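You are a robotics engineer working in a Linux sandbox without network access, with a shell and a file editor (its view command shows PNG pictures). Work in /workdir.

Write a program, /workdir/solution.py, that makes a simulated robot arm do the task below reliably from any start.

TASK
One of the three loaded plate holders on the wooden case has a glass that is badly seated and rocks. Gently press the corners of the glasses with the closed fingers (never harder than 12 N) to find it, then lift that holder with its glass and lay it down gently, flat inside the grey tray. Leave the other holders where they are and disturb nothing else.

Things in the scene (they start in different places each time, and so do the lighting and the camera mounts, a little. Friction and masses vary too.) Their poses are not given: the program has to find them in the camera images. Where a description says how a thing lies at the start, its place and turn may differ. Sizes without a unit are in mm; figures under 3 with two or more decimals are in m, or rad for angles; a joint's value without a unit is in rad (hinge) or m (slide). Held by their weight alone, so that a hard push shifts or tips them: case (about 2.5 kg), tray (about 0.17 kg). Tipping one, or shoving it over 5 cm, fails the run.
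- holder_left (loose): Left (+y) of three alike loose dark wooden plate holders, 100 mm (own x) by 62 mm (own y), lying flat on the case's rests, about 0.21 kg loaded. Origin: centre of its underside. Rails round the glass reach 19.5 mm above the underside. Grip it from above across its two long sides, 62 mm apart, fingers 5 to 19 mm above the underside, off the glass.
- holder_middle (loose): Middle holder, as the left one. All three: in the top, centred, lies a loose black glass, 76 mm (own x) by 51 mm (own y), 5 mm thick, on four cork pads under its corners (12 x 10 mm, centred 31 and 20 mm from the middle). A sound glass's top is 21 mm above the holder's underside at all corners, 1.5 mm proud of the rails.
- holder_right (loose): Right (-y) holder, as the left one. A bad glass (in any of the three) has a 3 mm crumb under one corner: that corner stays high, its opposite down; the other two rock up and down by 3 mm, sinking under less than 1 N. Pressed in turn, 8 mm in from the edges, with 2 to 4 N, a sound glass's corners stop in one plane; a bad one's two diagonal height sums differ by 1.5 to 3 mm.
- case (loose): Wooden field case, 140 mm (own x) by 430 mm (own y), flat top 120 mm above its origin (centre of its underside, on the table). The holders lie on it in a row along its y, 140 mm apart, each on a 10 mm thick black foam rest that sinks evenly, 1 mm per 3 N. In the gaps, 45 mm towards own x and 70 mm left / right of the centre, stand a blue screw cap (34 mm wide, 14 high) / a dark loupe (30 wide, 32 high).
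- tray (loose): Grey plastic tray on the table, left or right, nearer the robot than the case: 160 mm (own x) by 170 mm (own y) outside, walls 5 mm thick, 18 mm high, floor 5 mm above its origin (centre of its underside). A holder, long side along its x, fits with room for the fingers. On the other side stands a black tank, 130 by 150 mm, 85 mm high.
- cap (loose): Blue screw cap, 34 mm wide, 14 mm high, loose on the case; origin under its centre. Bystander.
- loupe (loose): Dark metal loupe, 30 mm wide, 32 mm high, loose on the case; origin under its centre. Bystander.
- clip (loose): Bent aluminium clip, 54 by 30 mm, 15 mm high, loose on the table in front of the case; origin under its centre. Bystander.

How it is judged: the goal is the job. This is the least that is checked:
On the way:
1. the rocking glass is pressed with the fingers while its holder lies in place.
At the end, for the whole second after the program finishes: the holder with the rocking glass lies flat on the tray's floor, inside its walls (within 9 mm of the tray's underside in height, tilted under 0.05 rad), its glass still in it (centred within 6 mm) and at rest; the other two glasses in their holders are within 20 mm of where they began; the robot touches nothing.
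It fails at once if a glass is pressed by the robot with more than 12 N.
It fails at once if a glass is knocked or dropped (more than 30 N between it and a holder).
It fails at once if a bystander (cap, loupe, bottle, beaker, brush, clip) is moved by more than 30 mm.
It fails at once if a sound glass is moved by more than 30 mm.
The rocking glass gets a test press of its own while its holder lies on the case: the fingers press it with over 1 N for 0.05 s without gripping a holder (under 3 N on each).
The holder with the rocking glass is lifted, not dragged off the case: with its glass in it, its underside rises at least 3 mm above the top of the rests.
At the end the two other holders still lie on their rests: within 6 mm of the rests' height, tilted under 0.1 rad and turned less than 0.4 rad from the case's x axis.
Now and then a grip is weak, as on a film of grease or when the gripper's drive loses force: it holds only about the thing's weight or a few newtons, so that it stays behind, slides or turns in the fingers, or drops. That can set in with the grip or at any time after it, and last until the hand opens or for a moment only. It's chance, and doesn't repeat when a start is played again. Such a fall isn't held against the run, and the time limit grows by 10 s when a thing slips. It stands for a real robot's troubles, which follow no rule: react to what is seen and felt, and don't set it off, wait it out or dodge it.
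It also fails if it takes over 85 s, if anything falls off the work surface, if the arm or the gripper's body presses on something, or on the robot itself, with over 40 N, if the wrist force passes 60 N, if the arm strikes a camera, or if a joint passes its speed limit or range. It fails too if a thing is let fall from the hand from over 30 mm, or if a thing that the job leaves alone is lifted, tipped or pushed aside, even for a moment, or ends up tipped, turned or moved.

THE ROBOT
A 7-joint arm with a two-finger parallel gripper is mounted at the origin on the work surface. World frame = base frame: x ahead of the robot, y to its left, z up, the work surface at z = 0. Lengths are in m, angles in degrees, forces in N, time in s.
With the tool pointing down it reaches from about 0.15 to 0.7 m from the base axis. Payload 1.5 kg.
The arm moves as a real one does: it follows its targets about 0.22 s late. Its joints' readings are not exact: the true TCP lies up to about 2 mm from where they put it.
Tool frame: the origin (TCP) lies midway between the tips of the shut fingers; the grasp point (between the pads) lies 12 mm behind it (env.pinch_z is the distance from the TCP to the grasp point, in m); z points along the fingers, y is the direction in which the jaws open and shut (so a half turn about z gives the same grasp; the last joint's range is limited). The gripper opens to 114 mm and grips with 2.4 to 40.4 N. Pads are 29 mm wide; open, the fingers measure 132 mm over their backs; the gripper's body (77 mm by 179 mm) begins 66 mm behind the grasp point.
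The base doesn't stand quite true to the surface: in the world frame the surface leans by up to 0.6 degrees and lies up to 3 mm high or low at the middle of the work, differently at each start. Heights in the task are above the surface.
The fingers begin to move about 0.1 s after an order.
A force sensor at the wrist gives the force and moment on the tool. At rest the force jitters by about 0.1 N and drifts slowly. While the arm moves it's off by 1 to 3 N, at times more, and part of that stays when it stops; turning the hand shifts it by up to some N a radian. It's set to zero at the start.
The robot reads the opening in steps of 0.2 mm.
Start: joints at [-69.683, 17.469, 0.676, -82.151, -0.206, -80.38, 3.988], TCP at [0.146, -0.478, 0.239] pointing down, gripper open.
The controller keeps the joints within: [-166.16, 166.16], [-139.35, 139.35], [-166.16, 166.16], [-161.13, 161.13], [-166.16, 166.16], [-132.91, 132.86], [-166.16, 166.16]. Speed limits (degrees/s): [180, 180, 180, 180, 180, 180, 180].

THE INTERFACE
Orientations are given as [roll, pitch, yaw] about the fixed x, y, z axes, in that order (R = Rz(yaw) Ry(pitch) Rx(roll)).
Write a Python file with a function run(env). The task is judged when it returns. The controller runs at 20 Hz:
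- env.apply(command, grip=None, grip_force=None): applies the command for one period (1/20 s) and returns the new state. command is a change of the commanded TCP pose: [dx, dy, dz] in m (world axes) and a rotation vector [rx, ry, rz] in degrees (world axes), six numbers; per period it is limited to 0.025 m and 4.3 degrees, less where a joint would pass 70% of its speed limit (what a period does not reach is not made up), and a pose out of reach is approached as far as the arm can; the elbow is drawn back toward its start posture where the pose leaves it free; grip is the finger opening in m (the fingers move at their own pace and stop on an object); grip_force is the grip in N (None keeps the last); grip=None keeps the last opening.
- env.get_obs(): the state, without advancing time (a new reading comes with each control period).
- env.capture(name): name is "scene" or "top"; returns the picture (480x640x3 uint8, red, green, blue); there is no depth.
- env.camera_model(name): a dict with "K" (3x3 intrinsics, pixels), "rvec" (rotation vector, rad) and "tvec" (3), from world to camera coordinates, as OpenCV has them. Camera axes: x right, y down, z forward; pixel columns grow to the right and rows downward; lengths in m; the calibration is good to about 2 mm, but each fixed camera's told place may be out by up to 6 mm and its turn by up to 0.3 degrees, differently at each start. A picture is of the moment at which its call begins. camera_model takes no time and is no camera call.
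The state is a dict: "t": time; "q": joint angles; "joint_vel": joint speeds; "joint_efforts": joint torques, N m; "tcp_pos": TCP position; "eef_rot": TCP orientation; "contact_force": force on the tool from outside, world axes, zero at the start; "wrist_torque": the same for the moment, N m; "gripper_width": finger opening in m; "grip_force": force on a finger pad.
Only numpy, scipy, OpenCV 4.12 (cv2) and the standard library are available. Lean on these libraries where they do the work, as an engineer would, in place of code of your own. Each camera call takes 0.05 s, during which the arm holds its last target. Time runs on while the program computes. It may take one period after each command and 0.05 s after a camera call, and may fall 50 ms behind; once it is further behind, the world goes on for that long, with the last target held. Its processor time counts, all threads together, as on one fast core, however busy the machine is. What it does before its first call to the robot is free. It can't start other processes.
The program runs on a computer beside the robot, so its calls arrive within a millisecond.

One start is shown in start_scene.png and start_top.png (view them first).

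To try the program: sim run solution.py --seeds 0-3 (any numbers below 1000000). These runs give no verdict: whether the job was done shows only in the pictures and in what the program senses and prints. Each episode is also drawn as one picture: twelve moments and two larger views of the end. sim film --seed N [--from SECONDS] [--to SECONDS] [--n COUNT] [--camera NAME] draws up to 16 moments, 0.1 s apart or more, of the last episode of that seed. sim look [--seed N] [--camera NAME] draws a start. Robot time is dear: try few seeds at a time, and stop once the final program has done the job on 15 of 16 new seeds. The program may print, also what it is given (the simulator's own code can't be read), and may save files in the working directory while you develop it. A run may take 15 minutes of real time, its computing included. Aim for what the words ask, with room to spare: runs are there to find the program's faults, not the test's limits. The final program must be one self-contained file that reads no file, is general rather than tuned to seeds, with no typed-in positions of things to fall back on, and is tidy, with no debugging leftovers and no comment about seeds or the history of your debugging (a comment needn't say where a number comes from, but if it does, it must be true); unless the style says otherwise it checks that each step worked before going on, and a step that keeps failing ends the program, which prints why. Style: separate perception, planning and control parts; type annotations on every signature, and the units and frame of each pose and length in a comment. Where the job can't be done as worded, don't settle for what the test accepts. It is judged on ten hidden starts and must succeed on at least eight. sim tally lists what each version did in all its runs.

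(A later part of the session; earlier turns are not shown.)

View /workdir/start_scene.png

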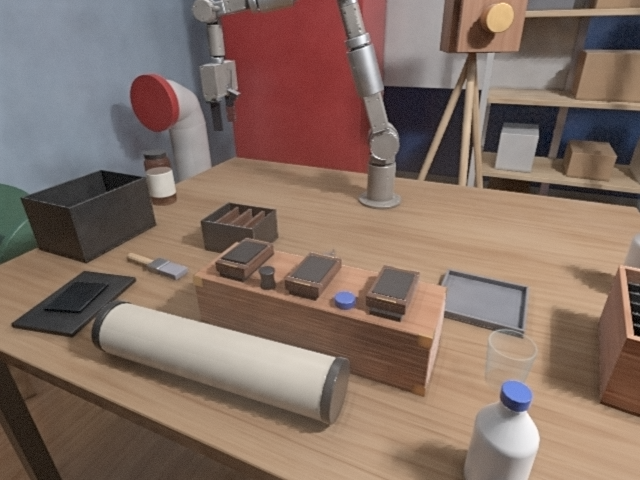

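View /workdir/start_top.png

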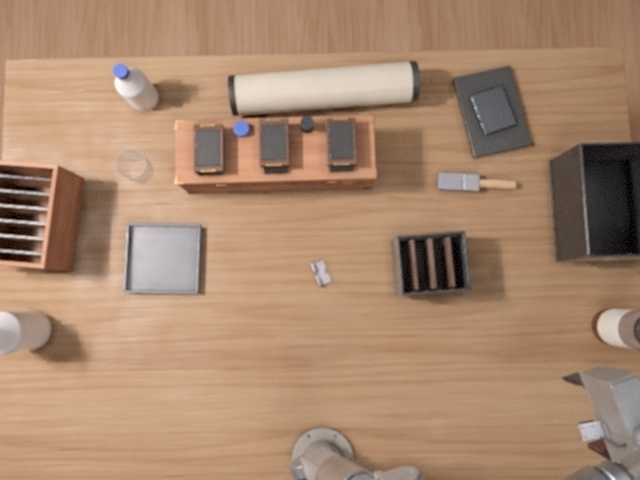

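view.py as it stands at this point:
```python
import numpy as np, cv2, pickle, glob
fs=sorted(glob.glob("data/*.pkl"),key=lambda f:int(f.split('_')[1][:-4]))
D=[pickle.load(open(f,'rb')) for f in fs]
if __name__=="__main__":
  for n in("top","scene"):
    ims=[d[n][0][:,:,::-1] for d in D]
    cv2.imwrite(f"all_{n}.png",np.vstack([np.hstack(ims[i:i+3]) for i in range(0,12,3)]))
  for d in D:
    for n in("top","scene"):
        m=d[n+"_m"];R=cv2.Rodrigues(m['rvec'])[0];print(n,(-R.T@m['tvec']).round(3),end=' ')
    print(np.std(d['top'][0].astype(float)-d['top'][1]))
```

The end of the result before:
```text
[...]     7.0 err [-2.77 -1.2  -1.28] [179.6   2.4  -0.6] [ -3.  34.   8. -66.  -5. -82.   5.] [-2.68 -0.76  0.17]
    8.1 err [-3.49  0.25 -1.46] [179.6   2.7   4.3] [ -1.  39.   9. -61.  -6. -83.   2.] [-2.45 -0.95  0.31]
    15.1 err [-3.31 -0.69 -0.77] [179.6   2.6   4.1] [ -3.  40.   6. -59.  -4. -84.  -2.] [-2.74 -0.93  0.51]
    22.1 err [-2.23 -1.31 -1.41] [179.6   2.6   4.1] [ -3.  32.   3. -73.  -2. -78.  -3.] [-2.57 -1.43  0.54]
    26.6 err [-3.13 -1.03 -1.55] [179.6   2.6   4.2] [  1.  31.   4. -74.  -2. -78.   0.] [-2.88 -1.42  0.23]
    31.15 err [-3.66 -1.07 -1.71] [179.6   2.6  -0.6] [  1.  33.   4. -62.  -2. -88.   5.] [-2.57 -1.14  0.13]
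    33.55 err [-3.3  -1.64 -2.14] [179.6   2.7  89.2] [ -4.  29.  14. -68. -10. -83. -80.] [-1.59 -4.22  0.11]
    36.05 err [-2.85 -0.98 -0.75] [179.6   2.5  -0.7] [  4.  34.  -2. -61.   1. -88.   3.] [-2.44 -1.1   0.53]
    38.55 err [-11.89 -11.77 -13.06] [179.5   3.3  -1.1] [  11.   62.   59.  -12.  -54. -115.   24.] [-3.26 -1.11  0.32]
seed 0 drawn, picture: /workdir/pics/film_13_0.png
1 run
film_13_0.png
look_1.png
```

```bash
cd /workdir; cat > v1.py <<'E'
import pickle,cv2,numpy as np
L,P,mt,ms=pickle.load(open('log/exp1.pkl','rb'))
rows=[]
for k in ['tilt','tilt2','down','(0.03, 0.0175)','side','open']:
    r=[]
    for im,m in zip(P[k][:2],(mt,ms)):
        uv=cv2.projectPoints(P[k][2]['tcp_pos'][None],m['rvec'],m['tvec'],m['K'],None)[0].ravel()
        c=cv2.getRectSubPix(im,(100,100),tuple(uv));c=cv2.resize(c,None,fx=4.8,fy=4.8,interpolation=cv2.INTER_CUBIC)
        cv2.circle(c,(240,240),2,(0,255,0),-1);r.append(c)
    rows.append(np.hstack(r))
cv2.imwrite('r.png',np.vstack([np.hstack(rows[i:i+2]) for i in (0,2,4)])[:,:,::-1])
try:
    import matplotlib;print('mpl')
except Exception as e:print(e)
for l in L:
    if 21.5<l['t']<26.5:print(round(l['t'],2),(l['cp'][2]*1e3).round(2),(l['tcp_pos']*1e3).round(2),l['contact_force'].round(2),l['wrist_torque'].round(3),l['gripper_width'],l['grip_force'])
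E
python3 v1.py
```

View /workdir/r.png

View /workdir/pics/film_13_0.png

```text
No module named 'matplotlib'
21.55 162.0 [617.   -36.72 160.93] [-4.16 -0.23  0.53] [-0.017  0.011  0.039] 0.0004 0.0
21.6 162.0 [609.84 -37.63 161.38] [-2.33 -0.35  0.25] [-0.019  0.053  0.033] 0.0004 0.0
21.65 162.0 [602.88 -38.53 161.77] [-3.09  0.43  0.17] [-0.009  0.062  0.019] 0.0004 0.0
21.7 162.0 [596.66 -39.48 162.08] [-3.59 -1.8   0.26] [-0.02   0.074  0.012] 0.0004 0.0
21.75 162.0 [591.62 -40.24 162.29] [-2.91  0.02  0.17] [-0.013  0.076  0.02 ] 0.0004 0.0
21.8 162.0 [587.88 -40.73 162.35] [-2.75 -0.96  0.32] [-0.03   0.065  0.018] 0.0004 0.0
21.85 162.0 [585.13 -40.95 162.15] [-1.64 -1.34  1.29] [-0.029  0.075  0.025] 0.0004 0.0
21.9 162.0 [583.06 -41.08 161.77] [-2.91 -1.22  0.54] [-0.023  0.067  0.018] 0.0004 0.0
21.95 162.0 [581.58 -41.19 161.37] [-2.51 -0.86  0.29] [-0.028  0.052  0.016] 0.0004 0.0
22.0 162.0 [580.55 -41.25 161.04] [-2.93 -0.87  0.51] [-0.019  0.054  0.023] 0.0004 0.0
22.05 162.0 [579.83 -41.27 160.78] [-2.73 -1.22  0.24] [-0.012  0.052  0.024] 0.0004 0.0
22.1 162.0 [579.34 -41.26 160.59] [-2.57 -1.43  0.54] [-0.014  0.05   0.013] 0.0004 0.0
22.15 161.75 [579.   -41.25 160.46] [-2.64 -1.1  -0.22] [-0.02   0.035  0.014] 0.0004 0.0
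22.2 161.5 [578.77 -41.24 160.37] [-2.5  -1.15 -0.08] [-0.025  0.043  0.014] 0.0004 0.0
22.25 161.25 [578.62 -41.23 160.26] [-2.78 -1.3   0.08] [-0.013  0.041  0.022] 0.0004 0.0
22.3 161.0 [578.51 -41.22 160.12] [-2.49 -0.89  0.03] [-0.013  0.038  0.012] 0.0004 0.0
22.35 160.75 [578.43 -41.22 159.94] [-2.6  -0.8  -0.05] [-0.022  0.048  0.016] 0.0004 0.0
22.4 160.5 [578.36 -41.22 159.76] [-2.64 -0.96  0.09] [-0.027  0.05   0.015] 0.0004 0.0
22.45 160.25 [578.32 -41.22 159.59] [-2.49 -0.96  0.14] [-0.013  0.034  0.03 ] 0.0004 0.0
22.5 160.0 [578.3  -41.23 159.42] [-2.55 -1.1   0.17] [-0.     0.035  0.021] 0.0004 0.0
22.55 159.75 [578.28 -41.23 159.26] [-2.58 -1.22 -0.18] [-0.012  0.041  0.007] 0.0004 0.0
22.6 159.5 [578.27 -41.24 159.1 ] [-2.79 -1.06  0.25] [-0.017  0.033  0.028] 0.0004 0.0
22.65 159.25 [578.27 -41.25 158.94] [-2.72 -1.29  0.21] [-0.021  0.048  0.022] 0.0004 0.0
22.7 159.0 [578.27 -41.26 158.78] [-2.54 -1.07  0.11] [-0.017  0.042  0.022] 0.0004 0.0
22.75 158.75 [578.26 -41.27 158.63] [-2.48 -1.12  0.06] [-0.03   0.037  0.027] 0.0004 0.0
22.8 158.5 [578.27 -41.28 158.47] [-2.48 -1.07 -0.08] [-0.018  0.04   0.024] 0.0004 0.0
22.85 158.25 [578.27 -41.28 158.31] [-2.24 -0.94 -0.04] [-0.001  0.032  0.013] 0.0004 0.0
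22.9 158.0 [578.28 -41.29 158.16] [-2.51 -0.95  0.14] [-0.009  0.033  0.016] 0.0004 0.0
22.95 157.75 [578.28 -41.29 158.01] [-2.7  -0.95  0.12] [-0.003  0.04   0.017] 0.0004 0.0
23.0 157.5 [578.29 -41.29 157.85] [-2.72 -1.26  0.17] [-0.032  0.053  0.018] 0.0004 0.0
23.05 157.25 [578.3  -41.29 157.7 ] [-2.83 -1.38  0.53] [-0.022  0.034  0.022] 0.0004 0.0
23.1 157.0 [578.3  -41.3  157.55] [-2.68 -1.07  0.24] [-0.027  0.035  0.022] 0.0004 0.0
23.15 156.75 [578.31 -41.3  157.39] [-2.51 -1.13  0.16] [-0.019  0.026  0.014] 0.0004 0.0
23.2 156.5 [578.32 -41.3  157.24] [-2.9  -1.13  0.17] [-0.019  0.038  0.02 ] 0.0004 0.0
23.25 156.25 [578.33 -41.3  157.09] [-2.6  -1.2   0.24] [-0.021  0.047  0.024] 0.0004 0.0
23.3 156.0 [578.33 -41.3  156.94] [-2.61 -1.13  0.31] [-0.017  0.046  0.034] 0.0004 0.0
23.35 155.75 [578.34 -41.3  156.78] [-2.46 -1.05  0.12] [-0.01   0.046  0.018] 0.0004 0.0
23.4 155.5 [578.35 -41.3  156.63] [-2.6  -1.18  0.28] [-0.007  0.044  0.003] 0.0004 0.0
23.45 155.25 [578.39 -41.32 156.32] [-2.84 -1.19  0.33] [-0.02   0.047  0.028] 0.0004 0.0
23.5 155.0 [578.34 -41.31 155.8 ] [-2.69 -0.61 -0.08] [-0.011  0.053  0.027] 0.0004 0.0
23.55 154.75 [578.31 -41.29 155.27] [-2.24 -1.04  0.19] [-0.01   0.056  0.018] 0.0004 0.0
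23.6 154.5 [578.28 -41.29 154.76] [-2.15 -1.25  0.21] [-0.019  0.029  0.026] 0.0004 0.0
23.65 154.25 [578.26 -41.29 154.29] [-2.89 -1.58 -0.11] [-0.034  0.045  0.024] 0.0004 0.0
23.7 154.0 [578.24 -41.29 153.85] [-3.18 -1.32  0.41] [-0.018  0.037  0.021] 0.0004 0.0
23.75 153.75 [578.23 -41.29 153.46] [-2.94 -1.13  0.21] [-0.023  0.045  0.029] 0.0004 0.0
23.8 153.5 [578.23 -41.29 153.1 ] [-2.29 -1.08  0.08] [-0.023  0.055  0.017] 0.0004 0.0
23.85 153.25 [578.22 -41.29 152.77] [-2.38 -1.03  0.2 ] [-0.032  0.05   0.011] 0.0004 0.0
23.9 153.0 [578.22 -41.3  152.47] [-2.41 -1.14  0.03] [-0.035  0.038  0.031] 0.0004 0.0
23.95 152.75 [578.22 -41.3  152.18] [-2.13 -1.31 -0.03] [-0.026  0.049  0.012] 0.0004 0.0
24.0 152.5 [578.22 -41.3  151.91] [-2.84 -1.32  0.02] [-0.008  0.04   0.017] 0.0004 0.0
24.05 152.25 [578.21 -41.3  151.64] [-2.69 -0.93 -0.2 ] [-0.022  0.05   0.033] 0.0004 0.0
24.1 152.0 [578.21 -41.29 151.38] [-2.52 -1.11 -0.06] [-0.024  0.02   0.025] 0.0004 0.00015443408982720923
24.15 151.75 [578.22 -41.29 151.17] [-2.54 -1.15  0.55] [-0.008  0.041  0.018] 0.0004 0.1752241880467409
24.2 151.5 [578.23 -41.3  151.03] [-2.49 -1.21  0.8 ] [-0.003  0.062  0.02 ] 0.0004 0.3222511515923543
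24.25 151.25 [578.24 -41.3  150.89] [-2.36 -1.1   1.19] [0.002 0.081 0.03 ] 0.0004 0.4804818795855681
24.3 151.0 [578.25 -41.3  150.75] [-2.52 -1.25  1.36] [0.013 0.104 0.016] 0.0004 0.6504827377284528
24.35 150.75 [578.25 -41.3  150.6 ] [-2.68 -1.21  1.97] [-0.002  0.113  0.016] 0.0004 0.8295126428129151
24.4 150.5 [578.25 -41.3  150.45] [-2.73 -1.22  2.14] [0.024 0.105 0.032] 0.0004 1.0098173134610988
24.45 150.25 [578.25 -41.3  150.3 ] [-2.85 -1.37  2.65] [0.033 0.119 0.016] 0.0004 1.199523033501464
24.5 150.0 [578.26 -41.3  150.14] [-2.82 -1.39  2.95] [0.037 0.132 0.017] 0.0004 1.401977629357134
24.55 149.75 [578.26 -41.3  149.97] [-2.58 -1.1   3.42] [0.051 0.127 0.01 ] 0.0004 1.6148627161601325
24.6 149.5 [578.26 -41.3  149.79] [-2.65 -0.89  4.14] [0.056 0.129 0.021] 0.0004 1.8372232694864832
24.65 149.5 [578.27 -41.3  149.61] [-2.96 -0.83  4.48] [0.048 0.123 0.013] 0.0004 2.0680259409469226
24.7 149.5 [578.27 -41.3  149.44] [-2.92 -0.82  4.67] [0.058 0.138 0.021] 0.0004 2.2893291534418836
24.75 149.5 [578.28 -41.3  149.29] [-3.01 -0.94  5.11] [0.079 0.132 0.013] 0.0004 2.48022903594439
24.8 149.5 [578.28 -41.3  149.16] [-2.85 -0.54  5.56] [0.068 0.139 0.018] 0.0004 2.6434305213533094
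24.85 149.5 [578.28 -41.29 149.08] [-2.71 -0.8   5.58] [0.077 0.139 0.012] 0.0004 2.7364940331467835
24.9 149.5 [578.28 -41.3  149.06] [-2.66 -0.78  5.72] [0.079 0.128 0.008] 0.0004 2.7599608272880793
24.95 149.5 [578.28 -41.3  149.04] [-2.58 -0.84  5.67] [0.083 0.131 0.015] 0.0004 2.7759772304701675
25.0 149.5 [578.28 -41.29 149.04] [-2.83 -0.74  5.77] [0.077 0.143 0.011] 0.0004 2.7849851459106576
25.05 149.5 [578.29 -41.3  149.03] [-2.56 -0.82  5.76] [0.091 0.14  0.022] 0.0004 2.7906804814493578
25.1 149.5 [578.28 -41.3  149.03] [-2.79 -0.91  5.8 ] [0.082 0.134 0.003] 0.0004 2.794752633188983
25.25 149.7 [578.28 -41.3  149.03] [-2.62 -0.89  5.75] [0.08  0.144 0.017] 0.0004 2.798185002764198
25.3 150.79 [578.28 -41.3  149.03] [-2.63 -0.81  5.79] [0.07  0.134 0.016] 0.0004 2.797306643020041
25.35 152.94 [578.29 -41.3  149.03] [-2.85 -0.84  5.78] [0.074 0.134 0.022] 0.0004 2.79776023724356
25.4 155.75 [578.28 -41.29 149.03] [-2.65 -0.87  5.78] [0.088 0.13  0.003] 0.0004 2.7929517467595186
25.45 158.56 [578.28 -41.29 149.03] [-2.58 -0.78  5.82] [0.081 0.124 0.016] 0.0004 2.7968390508661276
25.5 160.71 [578.25 -41.29 149.15] [-1.78 -0.81  5.  ] [ 0.069 -0.002  0.018] 0.0004 2.6027795863982077
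25.55 161.8 [578.16 -41.32 149.87] [-1.16 -1.43  3.1 ] [ 0.031 -0.141 -0.007] 0.0004 1.6875400619362209
25.6 162.0 [578.04 -41.31 150.71] [-0.2  -1.82  0.79] [-0.009 -0.258  0.027] 0.0004 0.6256533241321449
25.65 162.0 [575.99 -41.36 151.46] [-3.31 -1.12 -0.05] [-0.012  0.08   0.017] 0.0004 0.0024451707159300895
25.7 162.0 [575.28 -41.47 152.05] [-3.6  -1.6   0.23] [-0.03   0.071  0.025] 0.0004 0.0
25.75 162.0 [576.38 -41.39 152.97] [-2.45 -1.04  0.92] [-0.023 -0.016  0.034] 0.0004 0.0
25.8 162.0 [576.26 -41.47 154.08] [-3.35 -1.57 -0.24] [-0.035  0.061  0.034] 0.0004 0.0
25.85 162.0 [576.57 -41.27 155.25] [-2.31 -1.63  0.22] [-0.01   0.033  0.007] 0.0004 0.0
25.9 162.0 [576.64 -40.83 156.36] [-2.61 -1.13 -0.2 ] [-0.025  0.04   0.009] 0.0004 0.0
25.95 162.0 [576.64 -40.14 157.45] [-2.37 -2.87  0.62] [-0.19   0.044  0.042] 0.0004 0.0
26.0 162.0 [576.97 -36.35 158.61] [-3.73 -2.65  0.35] [-0.127  0.067  0.037] 0.0004 0.0
26.05 162.0 [577.56 -30.59 159.64] [-3.41 -2.18  0.06] [0.013 0.039 0.025] 0.0004 0.0
26.1 162.0 [577.96 -25.01 160.67] [-2.12 -1.8   1.75] [-0.004  0.029  0.021] 0.0004 0.0
26.15 162.0 [577.97 -19.41 161.29] [-1.59 -2.49 -0.15] [-0.044  0.056  0.016] 0.0004 0.0
26.2 162.0 [577.58 -13.51 161.36] [-3.34 -1.45 -1.28] [0.019 0.06  0.036] 0.0004 0.0
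26.25 162.0 [577.18  -9.94 161.2 ] [-2.73 -1.36  0.54] [-0.004  0.042  0.023] 0.0004 0.0
26.3 162.0 [576.62  -8.52 161.08] [-2.53 -1.16 -0.39] [-0.044  0.061  0.025] 0.0004 0.0
26.35 162.0 [576.3   -7.28 160.93] [-2.42 -1.61 -0.01] [-0.001  0.048  0.031] 0.0004 0.0
26.4 162.0 [576.02  -6.51 160.78] [-2.34 -1.61  0.14] [0.006 0.051 0.016] 0.0004 0.0
26.45 162.0 [575.82  -6.28 160.67] [-2.64 -1.53  0.05] [-0.021  0.049  0.015] 0.0004 0.0
```

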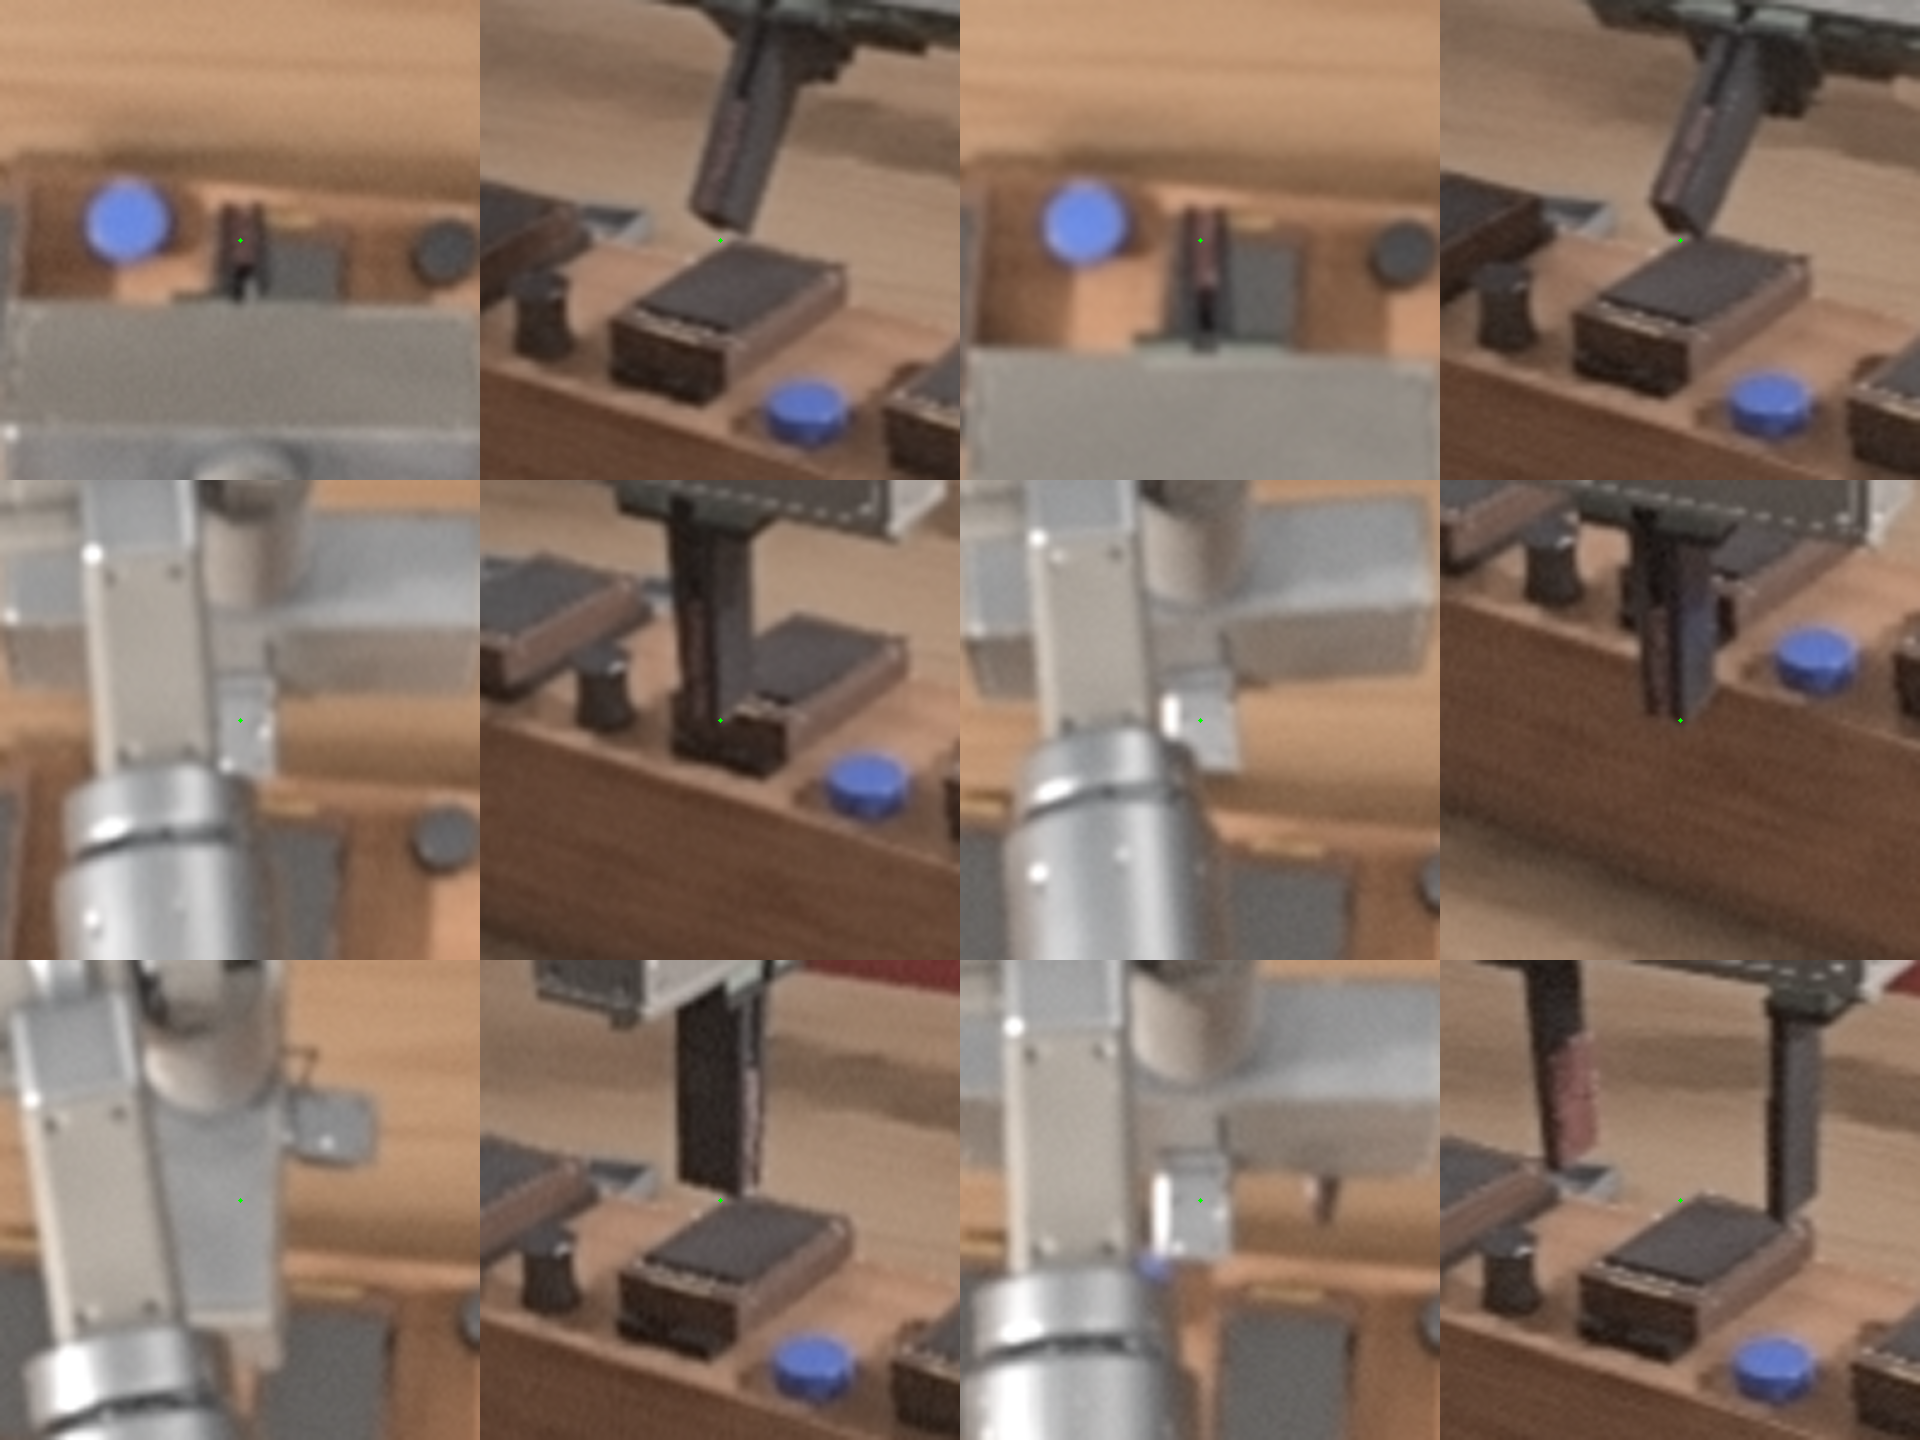

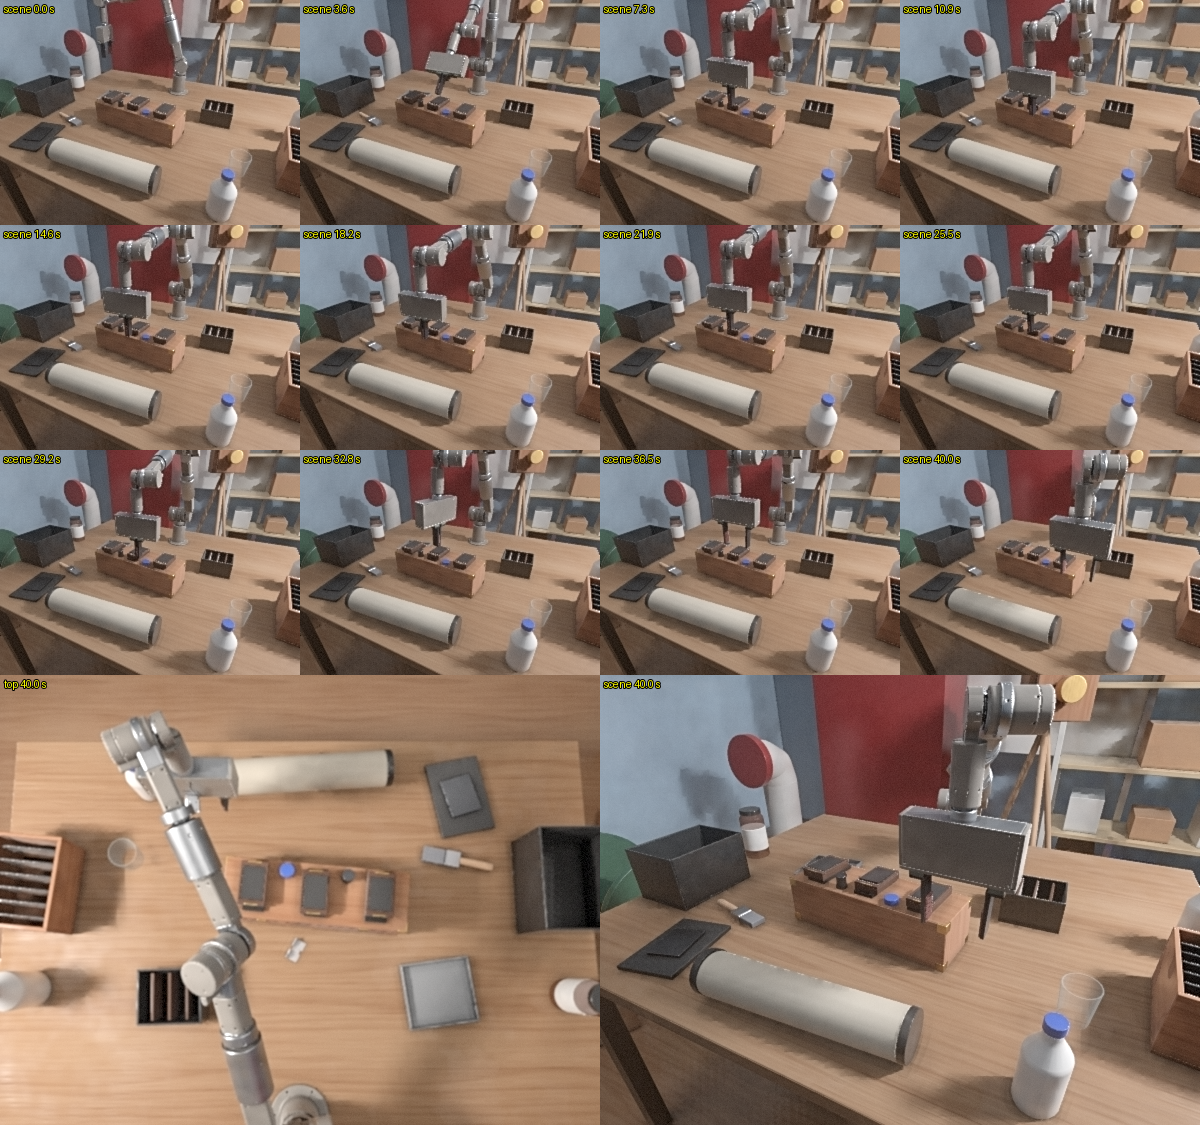

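```bash
cd /workdir; cat > solution.py <<'E'
"""Find the rocking glass by pressing its corners, then lay its holder in the tray.

Unless a comment says otherwise, lengths are in m, angles in rad, forces in N, times in s,
and poses are in the world (robot base) frame. Yaw is the turn about the world's z.
"""
from __future__ import annotations

from dataclasses import dataclass, replace
from typing import Any, Callable

import cv2
import numpy as np
from scipy import ndimage, optimize
from scipy.spatial.transform import Rotation

# ------------------------------------------------------------------ dimensions
# Sizes are (own x, own y) in m; heights are in m above the thing's own underside.
HOLDER_SIZE = (0.100, 0.062)
GLASS_SIZE = (0.076, 0.051)
GLASS_TOP = 0.021            # above the holder's underside
HOLDER_PITCH = 0.140         # between neighbouring holders, along the case's y
CASE_SIZE = (0.140, 0.430)
CASE_TOP = 0.120
REST_TOP = 0.130             # above the table
REST_STIFFNESS = 3000.0      # N/m
TRAY_SIZE = (0.160, 0.170)
TRAY_RIM = 0.018
TRAY_WALL = 0.005
TRAY_FLOOR = 0.005
FINGER_SIZE = (0.029, 0.018)  # tip of the shut fingers, tool x and tool y

# The part of the table that is searched: centre (world x, y) and size, m.
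SEARCH_CENTRE = (0.45, 0.0)
SEARCH_SIZE = (0.70, 1.10)

PERIOD = 0.05                # control period, s


class StepFailed(Exception):
    """A step could not be done; the message says why."""


@dataclass(frozen=True)
class Pose:
    """A level thing: `pos` is the centre of its underside (world, m), `yaw` in rad."""

    pos: np.ndarray
    yaw: float

    def to_world(self, x: float, y: float, z: float = 0.0) -> np.ndarray:
        """Own-frame point (m) to world point (m)."""
        return self.pos + Rotation.from_euler("z", self.yaw).apply([x, y, z])

    def to_own(self, point: np.ndarray) -> np.ndarray:
        """World point (m) to own-frame point (m)."""
        return Rotation.from_euler("z", -self.yaw).apply(point - self.pos)

    def covers(self, point: np.ndarray, size: tuple[float, float]) -> bool:
        """Whether a world point (m) lies over the centred own-frame rectangle `size` (m)."""
        return bool(np.all(np.abs(self.to_own(point)[:2]) < np.array(size) / 2))


def wrap(angle: float, period: float = np.pi) -> float:
    """The angle (rad) nearest zero that is equal modulo `period` (rad)."""
    return float((angle + period / 2) % period - period / 2)


# ------------------------------------------------------------------ perception
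class TopCamera:
    """The overhead camera, with a calibration that can be corrected."""

    def __init__(self, env: Any) -> None:
        self.env = env
        model = env.camera_model("top")
        self.intrinsics = np.array(model["K"], float)
        self.rotation = cv2.Rodrigues(np.array(model["rvec"], float))[0]  # world to camera
        self.position = -self.rotation.T @ np.ravel(model["tvec"])        # world, m

    def picture(self) -> np.ndarray:
        """A red-green-blue picture, averaged over two frames against noise."""
        return np.mean([self.env.capture("top") for _ in range(2)], axis=0, dtype=np.float32)

    def along_ray(self, point: np.ndarray, z: float) -> np.ndarray:
        """The world point (m) at height `z` (m) that is seen in the same pixel as `point`."""
        ray = point - self.position
        return self.position + ray * (z - self.position[2]) / ray[2]

    def plan_view(self, image: np.ndarray, plane: Pose, size: tuple[float, float],
                  step: float) -> np.ndarray:
        """Resample a level rectangle of `size` (m) centred on `plane`, at `step` m a pixel.

        Columns run along the plane's own x and rows along its own y.
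        """
        count = np.round(np.array(size) / step).astype(int) + 1
        corner = plane.to_world(*(-(count - 1) / 2 * step))
        cos, sin = step * np.cos(plane.yaw), step * np.sin(plane.yaw)
        to_ray = np.column_stack([[cos, sin, 0], [-sin, cos, 0], corner - self.position])
        return cv2.warpPerspective(image, self.intrinsics @ self.rotation @ to_ray,
                                   (int(count[0]), int(count[1])),
                                   flags=cv2.INTER_LINEAR | cv2.WARP_INVERSE_MAP)


def pixel_to_world(plane: Pose, shape: tuple[int, ...], step: float,
                   column: float, row: float) -> np.ndarray:
    """World point (m) of a pixel in an array centred on `plane`, at `step` m a pixel."""
    return plane.to_world((column - (shape[1] - 1) / 2) * step, (row - (shape[0] - 1) / 2) * step)


def warmth(image: np.ndarray) -> np.ndarray:
    """Red minus blue as a share of the brightness: about 0.2 on wood, near 0 on grey."""
    return (image[..., 0] - image[..., 2]) / (image.sum(axis=2) + 10.0)


def holder_features(image: np.ndarray) -> np.ndarray:
    """Two channels that change little with the lighting: log brightness and warmth."""
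    return np.dstack([np.log(image.mean(axis=2) + 10.0), 4.0 * warmth(image)]).astype(np.float32)


def holder_template(step: float) -> np.ndarray:
    """A holder's top in `holder_features` relative to its glass, at `step` m a pixel."""
    fine = 0.0005
    x, y = np.abs(np.meshgrid(np.arange(-100, 101) * fine, np.arange(-60, 61) * fine))
    top = np.full((*x.shape, 2), (0.10, 0.45), np.float32)               # wooden rails
    top[(x < GLASS_SIZE[0] / 2) & (y < GLASS_SIZE[1] / 2)] = 0.0         # glass
    top[(x > 0.0455) & (y < 0.017)] = (0.45, 0.65)                       # brass end strips
    stride = round(step / fine)
    return np.ascontiguousarray(cv2.GaussianBlur(top, (0, 0), 0.0022 / fine)[::stride, ::stride])


def refine_holder(camera: TopCamera, features: np.ndarray, guess: Pose) -> tuple[float, Pose]:
    """Fit the template near `guess`, keeping its height. Returns the correlation and the pose."""
    step = 0.001
    template = holder_template(step)
    size = ((template.shape[1] - 1) * step, (template.shape[0] - 1) * step)

    def moved(change: np.ndarray) -> Pose:
        """`change` is own x and y in mm and a turn in degrees."""
        return Pose(guess.to_world(*change[:2] / 1000), wrap(guess.yaw + np.radians(change[2])))

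    def mismatch(change: np.ndarray) -> float:
        pose = moved(change)
        view = camera.plan_view(features, Pose(pose.to_world(0, 0, GLASS_TOP), pose.yaw), size, step)
        return -float(cv2.matchTemplate(view, template, cv2.TM_CCOEFF_NORMED)[0, 0])

    fit = optimize.minimize(mismatch, np.zeros(3), method="Nelder-Mead", options={
        "initial_simplex": np.vstack([np.zeros(3), 2 * np.eye(3)]), "xatol": 0.1, "fatol": 1e-3})
    return -fit.fun, moved(fit.x)


def find_holders(camera: TopCamera, image: np.ndarray, underside: float) -> list[Pose]:
    """All loaded holders seen with their undersides at height `underside` (m), best first."""
    step, least_correlation = 0.002, 0.75
    features, template = holder_features(image), holder_template(step)
    plane = Pose(np.array([*SEARCH_CENTRE, underside + GLASS_TOP]), 0.0)

    # Candidates: the middles of dark, colourless, even patches as wide as a glass.
    view = camera.plan_view(image, plane, SEARCH_SIZE, step)
    grey = cv2.blur(view.mean(axis=2), (3, 3))
    window = np.ones((15, 15), np.uint8)
    even = cv2.dilate(grey, window) - cv2.erode(grey, window) < 0.3 * grey
    dull = (cv2.blur(warmth(view), (15, 15)) < 0.10) & (grey < 0.95 * np.median(grey))
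    labels, count = ndimage.label(even & dull)
    found = []
    for row, column in ndimage.center_of_mass(labels > 0, labels, range(1, count + 1)):
        centre = pixel_to_world(plane, grey.shape, step, column, row)
        best_score, best = 0.0, plane
        for yaw in np.radians(np.arange(-90, 90, 10)):
            patch = Pose(centre, yaw)
            scores = cv2.matchTemplate(camera.plan_view(features, patch, (0.140, 0.092), step),
                                       template, cv2.TM_CCOEFF_NORMED)
            _, score, _, peak = cv2.minMaxLoc(scores)
            if score > best_score:
                top = pixel_to_world(patch, scores.shape, step, *peak)
                best_score, best = score, Pose(top - [0, 0, GLASS_TOP], yaw)
        if best_score > least_correlation - 0.15:
            found.append(refine_holder(camera, features, best))
    holders: list[Pose] = []
    for score, pose in sorted(found, key=lambda item: -item[0]):
        if score > least_correlation and not any(h.covers(pose.pos, HOLDER_SIZE) for h in holders):
            holders.append(pose)
    return holders


def find_row(camera: TopCamera, image: np.ndarray) -> list[Pose] | None:
    """The three holders on the case, from right (-y) to left (+y)."""
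    holders = find_holders(camera, image, REST_TOP)
    for middle in holders:
        row = [next((h for h in holders
                     if np.linalg.norm(h.pos - middle.to_world(0, side * HOLDER_PITCH)) < 0.045), None)
               for side in (-1, 0, 1)]
        if all(h is not None for h in row):
            return row
    return None


def find_tray(camera: TopCamera, image: np.ndarray) -> Pose | None:
    """The empty tray: a light, colourless, filled rectangle of the tray's size."""
    step = 0.002
    plane = Pose(np.array([*SEARCH_CENTRE, TRAY_RIM / 2]), 0.0)
    view = cv2.GaussianBlur(camera.plan_view(image, plane, SEARCH_SIZE, step), (0, 0), 1.0)
    grey, warm = view.mean(axis=2), warmth(view)
    for share in (0.5, 0.35, 0.2):
        mask = ((warm < share * np.median(warm)) & (grey > 0.4 * np.median(grey))).astype(np.uint8)
        mask = cv2.morphologyEx(mask, cv2.MORPH_OPEN, np.ones((7, 7), np.uint8))
        for outline in cv2.findContours(mask, cv2.RETR_EXTERNAL, cv2.CHAIN_APPROX_SIMPLE)[0]:
            (column, row), sides, degrees = cv2.minAreaRect(outline)
            if (np.all(np.abs(np.sort(sides) * step - TRAY_SIZE) < 0.015)
                    and cv2.contourArea(outline) > 0.88 * sides[0] * sides[1]
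                    and grey[round(row), round(column)] > 0.65 * np.median(grey)):
                centre = pixel_to_world(plane, grey.shape, step, column, row)
                return Pose(centre * [1, 1, 0], wrap(np.radians(degrees), np.pi / 2))
    return None


def find_fingertip(camera: TopCamera, image: np.ndarray, expected: Pose) -> np.ndarray | None:
    """Where the shut fingers' leading edge is seen (world, m), dark against the case's wood.

    `expected` is the middle of that edge, with the fingers pointing along its own x.
    """
    step, half, reach = 0.0005, (0.010, 0.017), 0.015  # template half size, search radius; m
    x, y = np.meshgrid(*(np.arange(-round(h / step), round(h / step) + 1) * step for h in half))
    outside = np.maximum(x, np.abs(y) - FINGER_SIZE[1] / 2)
    template = np.tanh(outside / 0.002).astype(np.float32)
    size = (2 * (half[0] + reach), 2 * (half[1] + reach))
    red = camera.plan_view(image, expected, size, step)[..., 0].copy()
    scores = cv2.matchTemplate(red, template, cv2.TM_CCOEFF_NORMED)
    _, score, _, peak = cv2.minMaxLoc(scores)
    if score < 0.7 or min(peak) == 0 or max(peak) == len(scores) - 1:
        return None
    return pixel_to_world(expected, scores.shape, step, *peak)
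E
cat > t1.py <<'E'
from view import *
import time,solution as S
class Env:
    def __init__(s,d):s.d=d;s.i=0
    def camera_model(s,n):return s.d[n+'_m']
    def capture(s,n):s.i+=1;return s.d[n][s.i%3]
if __name__=="__main__":
  orig=S.refine_holder
  def rf(*a):
    r=orig(*a);print(round(r[0],2),end=' ');return r
  S.refine_holder=rf
  out=[];tr=[]
  for d in D:
    c=S.TopCamera(Env(d));im=c.picture();t=time.process_time()
    row=S.find_row(c,im);tray=S.find_tray(c,im)
    print('|',round(time.process_time()-t,2),[(h.pos[:2].round(3).tolist(),round(float(np.degrees(h.yaw)),1)) for h in row],tray.pos.round(3),round(np.degrees(tray.yaw),1))
    for h in row:
        v=c.plan_view(im,S.Pose(h.to_world(0,0,.021),h.yaw),(.13,.09),.0005);cv2.rectangle(v,(54,39),(206,141),(0,255,0));out.append(v)
    v=c.plan_view(im,S.Pose(tray.to_world(0,0,.018),tray.yaw),(.26,.2),.001);cv2.rectangle(v,(50,15),(210,185),(0,255,0));tr.append(v)
  out+=tr
  cv2.imwrite("r.png",np.vstack([np.hstack(out[i:i+6]) for i in range(0,48,6)])[:,:,::-1].astype(np.uint8))
E
python3 t1.py
```

View /workdir/r.png

```text
0.95 0.64 0.93 0.94 | 2.99 [([0.617, -0.151], 5.5), ([0.61, -0.02], 5.4), ([0.593, 0.122], 5.2)] [0.403 0.256 0.   ] 0.0
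0.93 0.93 0.94 | 3.13 [([0.517, -0.183], -5.7), ([0.526, -0.035], -5.3), ([0.545, 0.104], -5.7)] [ 0.29  -0.344  0.   ] 7.4
0.93 0.94 0.95 | 2.54 [([0.503, -0.166], -5.2), ([0.512, -0.026], -4.9), ([0.531, 0.114], -4.7)] [0.31  0.321 0.   ] -1.1
0.93 0.95 0.94 | 1.83 [([0.66, -0.146], 0.7), ([0.664, -0.01], 1.0), ([0.649, 0.133], 1.2)] [0.467 0.329 0.   ] 3.9
0.93 0.93 0.93 0.93 0.92 | 3.53 [([0.602, -0.043], -5.0), ([0.622, 0.093], -4.6), ([0.629, 0.231], -4.7)] [ 0.361 -0.222  0.   ] 0.0
0.92 0.92 0.91 | 2.31 [([0.56, -0.081], -3.5), ([0.558, 0.058], -2.8), ([0.565, 0.192], -2.7)] [ 0.339 -0.293  0.   ] -6.2
0.92 0.92 0.93 | 2.35 [([0.554, -0.158], -1.0), ([0.572, -0.028], -0.9), ([0.581, 0.117], -1.3)] [ 0.339 -0.35   0.   ] 6.7
0.92 0.93 0.93 0.93 0.93 0.93 0.93 | 4.23 [([0.508, -0.145], 3.2), ([0.498, -0.002], 3.1), ([0.506, 0.138], 3.4)] [0.303 0.311 0.   ] 7.8
0.94 0.94 0.93 | 2.39 [([0.647, -0.072], -3.0), ([0.666, 0.067], -2.5), ([0.663, 0.212], -3.0)] [ 0.422 -0.296  0.   ] 5.9
0.9 0.9 0.91 0.91 0.91 | 3.64 [([0.653, -0.121], 3.0), ([0.646, 0.014], 2.8), ([0.653, 0.159], 3.4)] [ 0.405 -0.302  0.   ] -6.2
0.94 0.96 0.96 | 2.75 [([0.654, -0.168], -4.0), ([0.661, -0.027], -3.7), ([0.673, 0.103], -4.1)] [ 0.425 -0.318  0.   ] -1.9
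0.91 0.91 0.91 0.9 | 2.9 [([0.577, -0.231], -5.7), ([0.596, -0.089], -5.4), ([0.592, 0.054], -5.4)] [0.37  0.243 0.   ] 7.0
```

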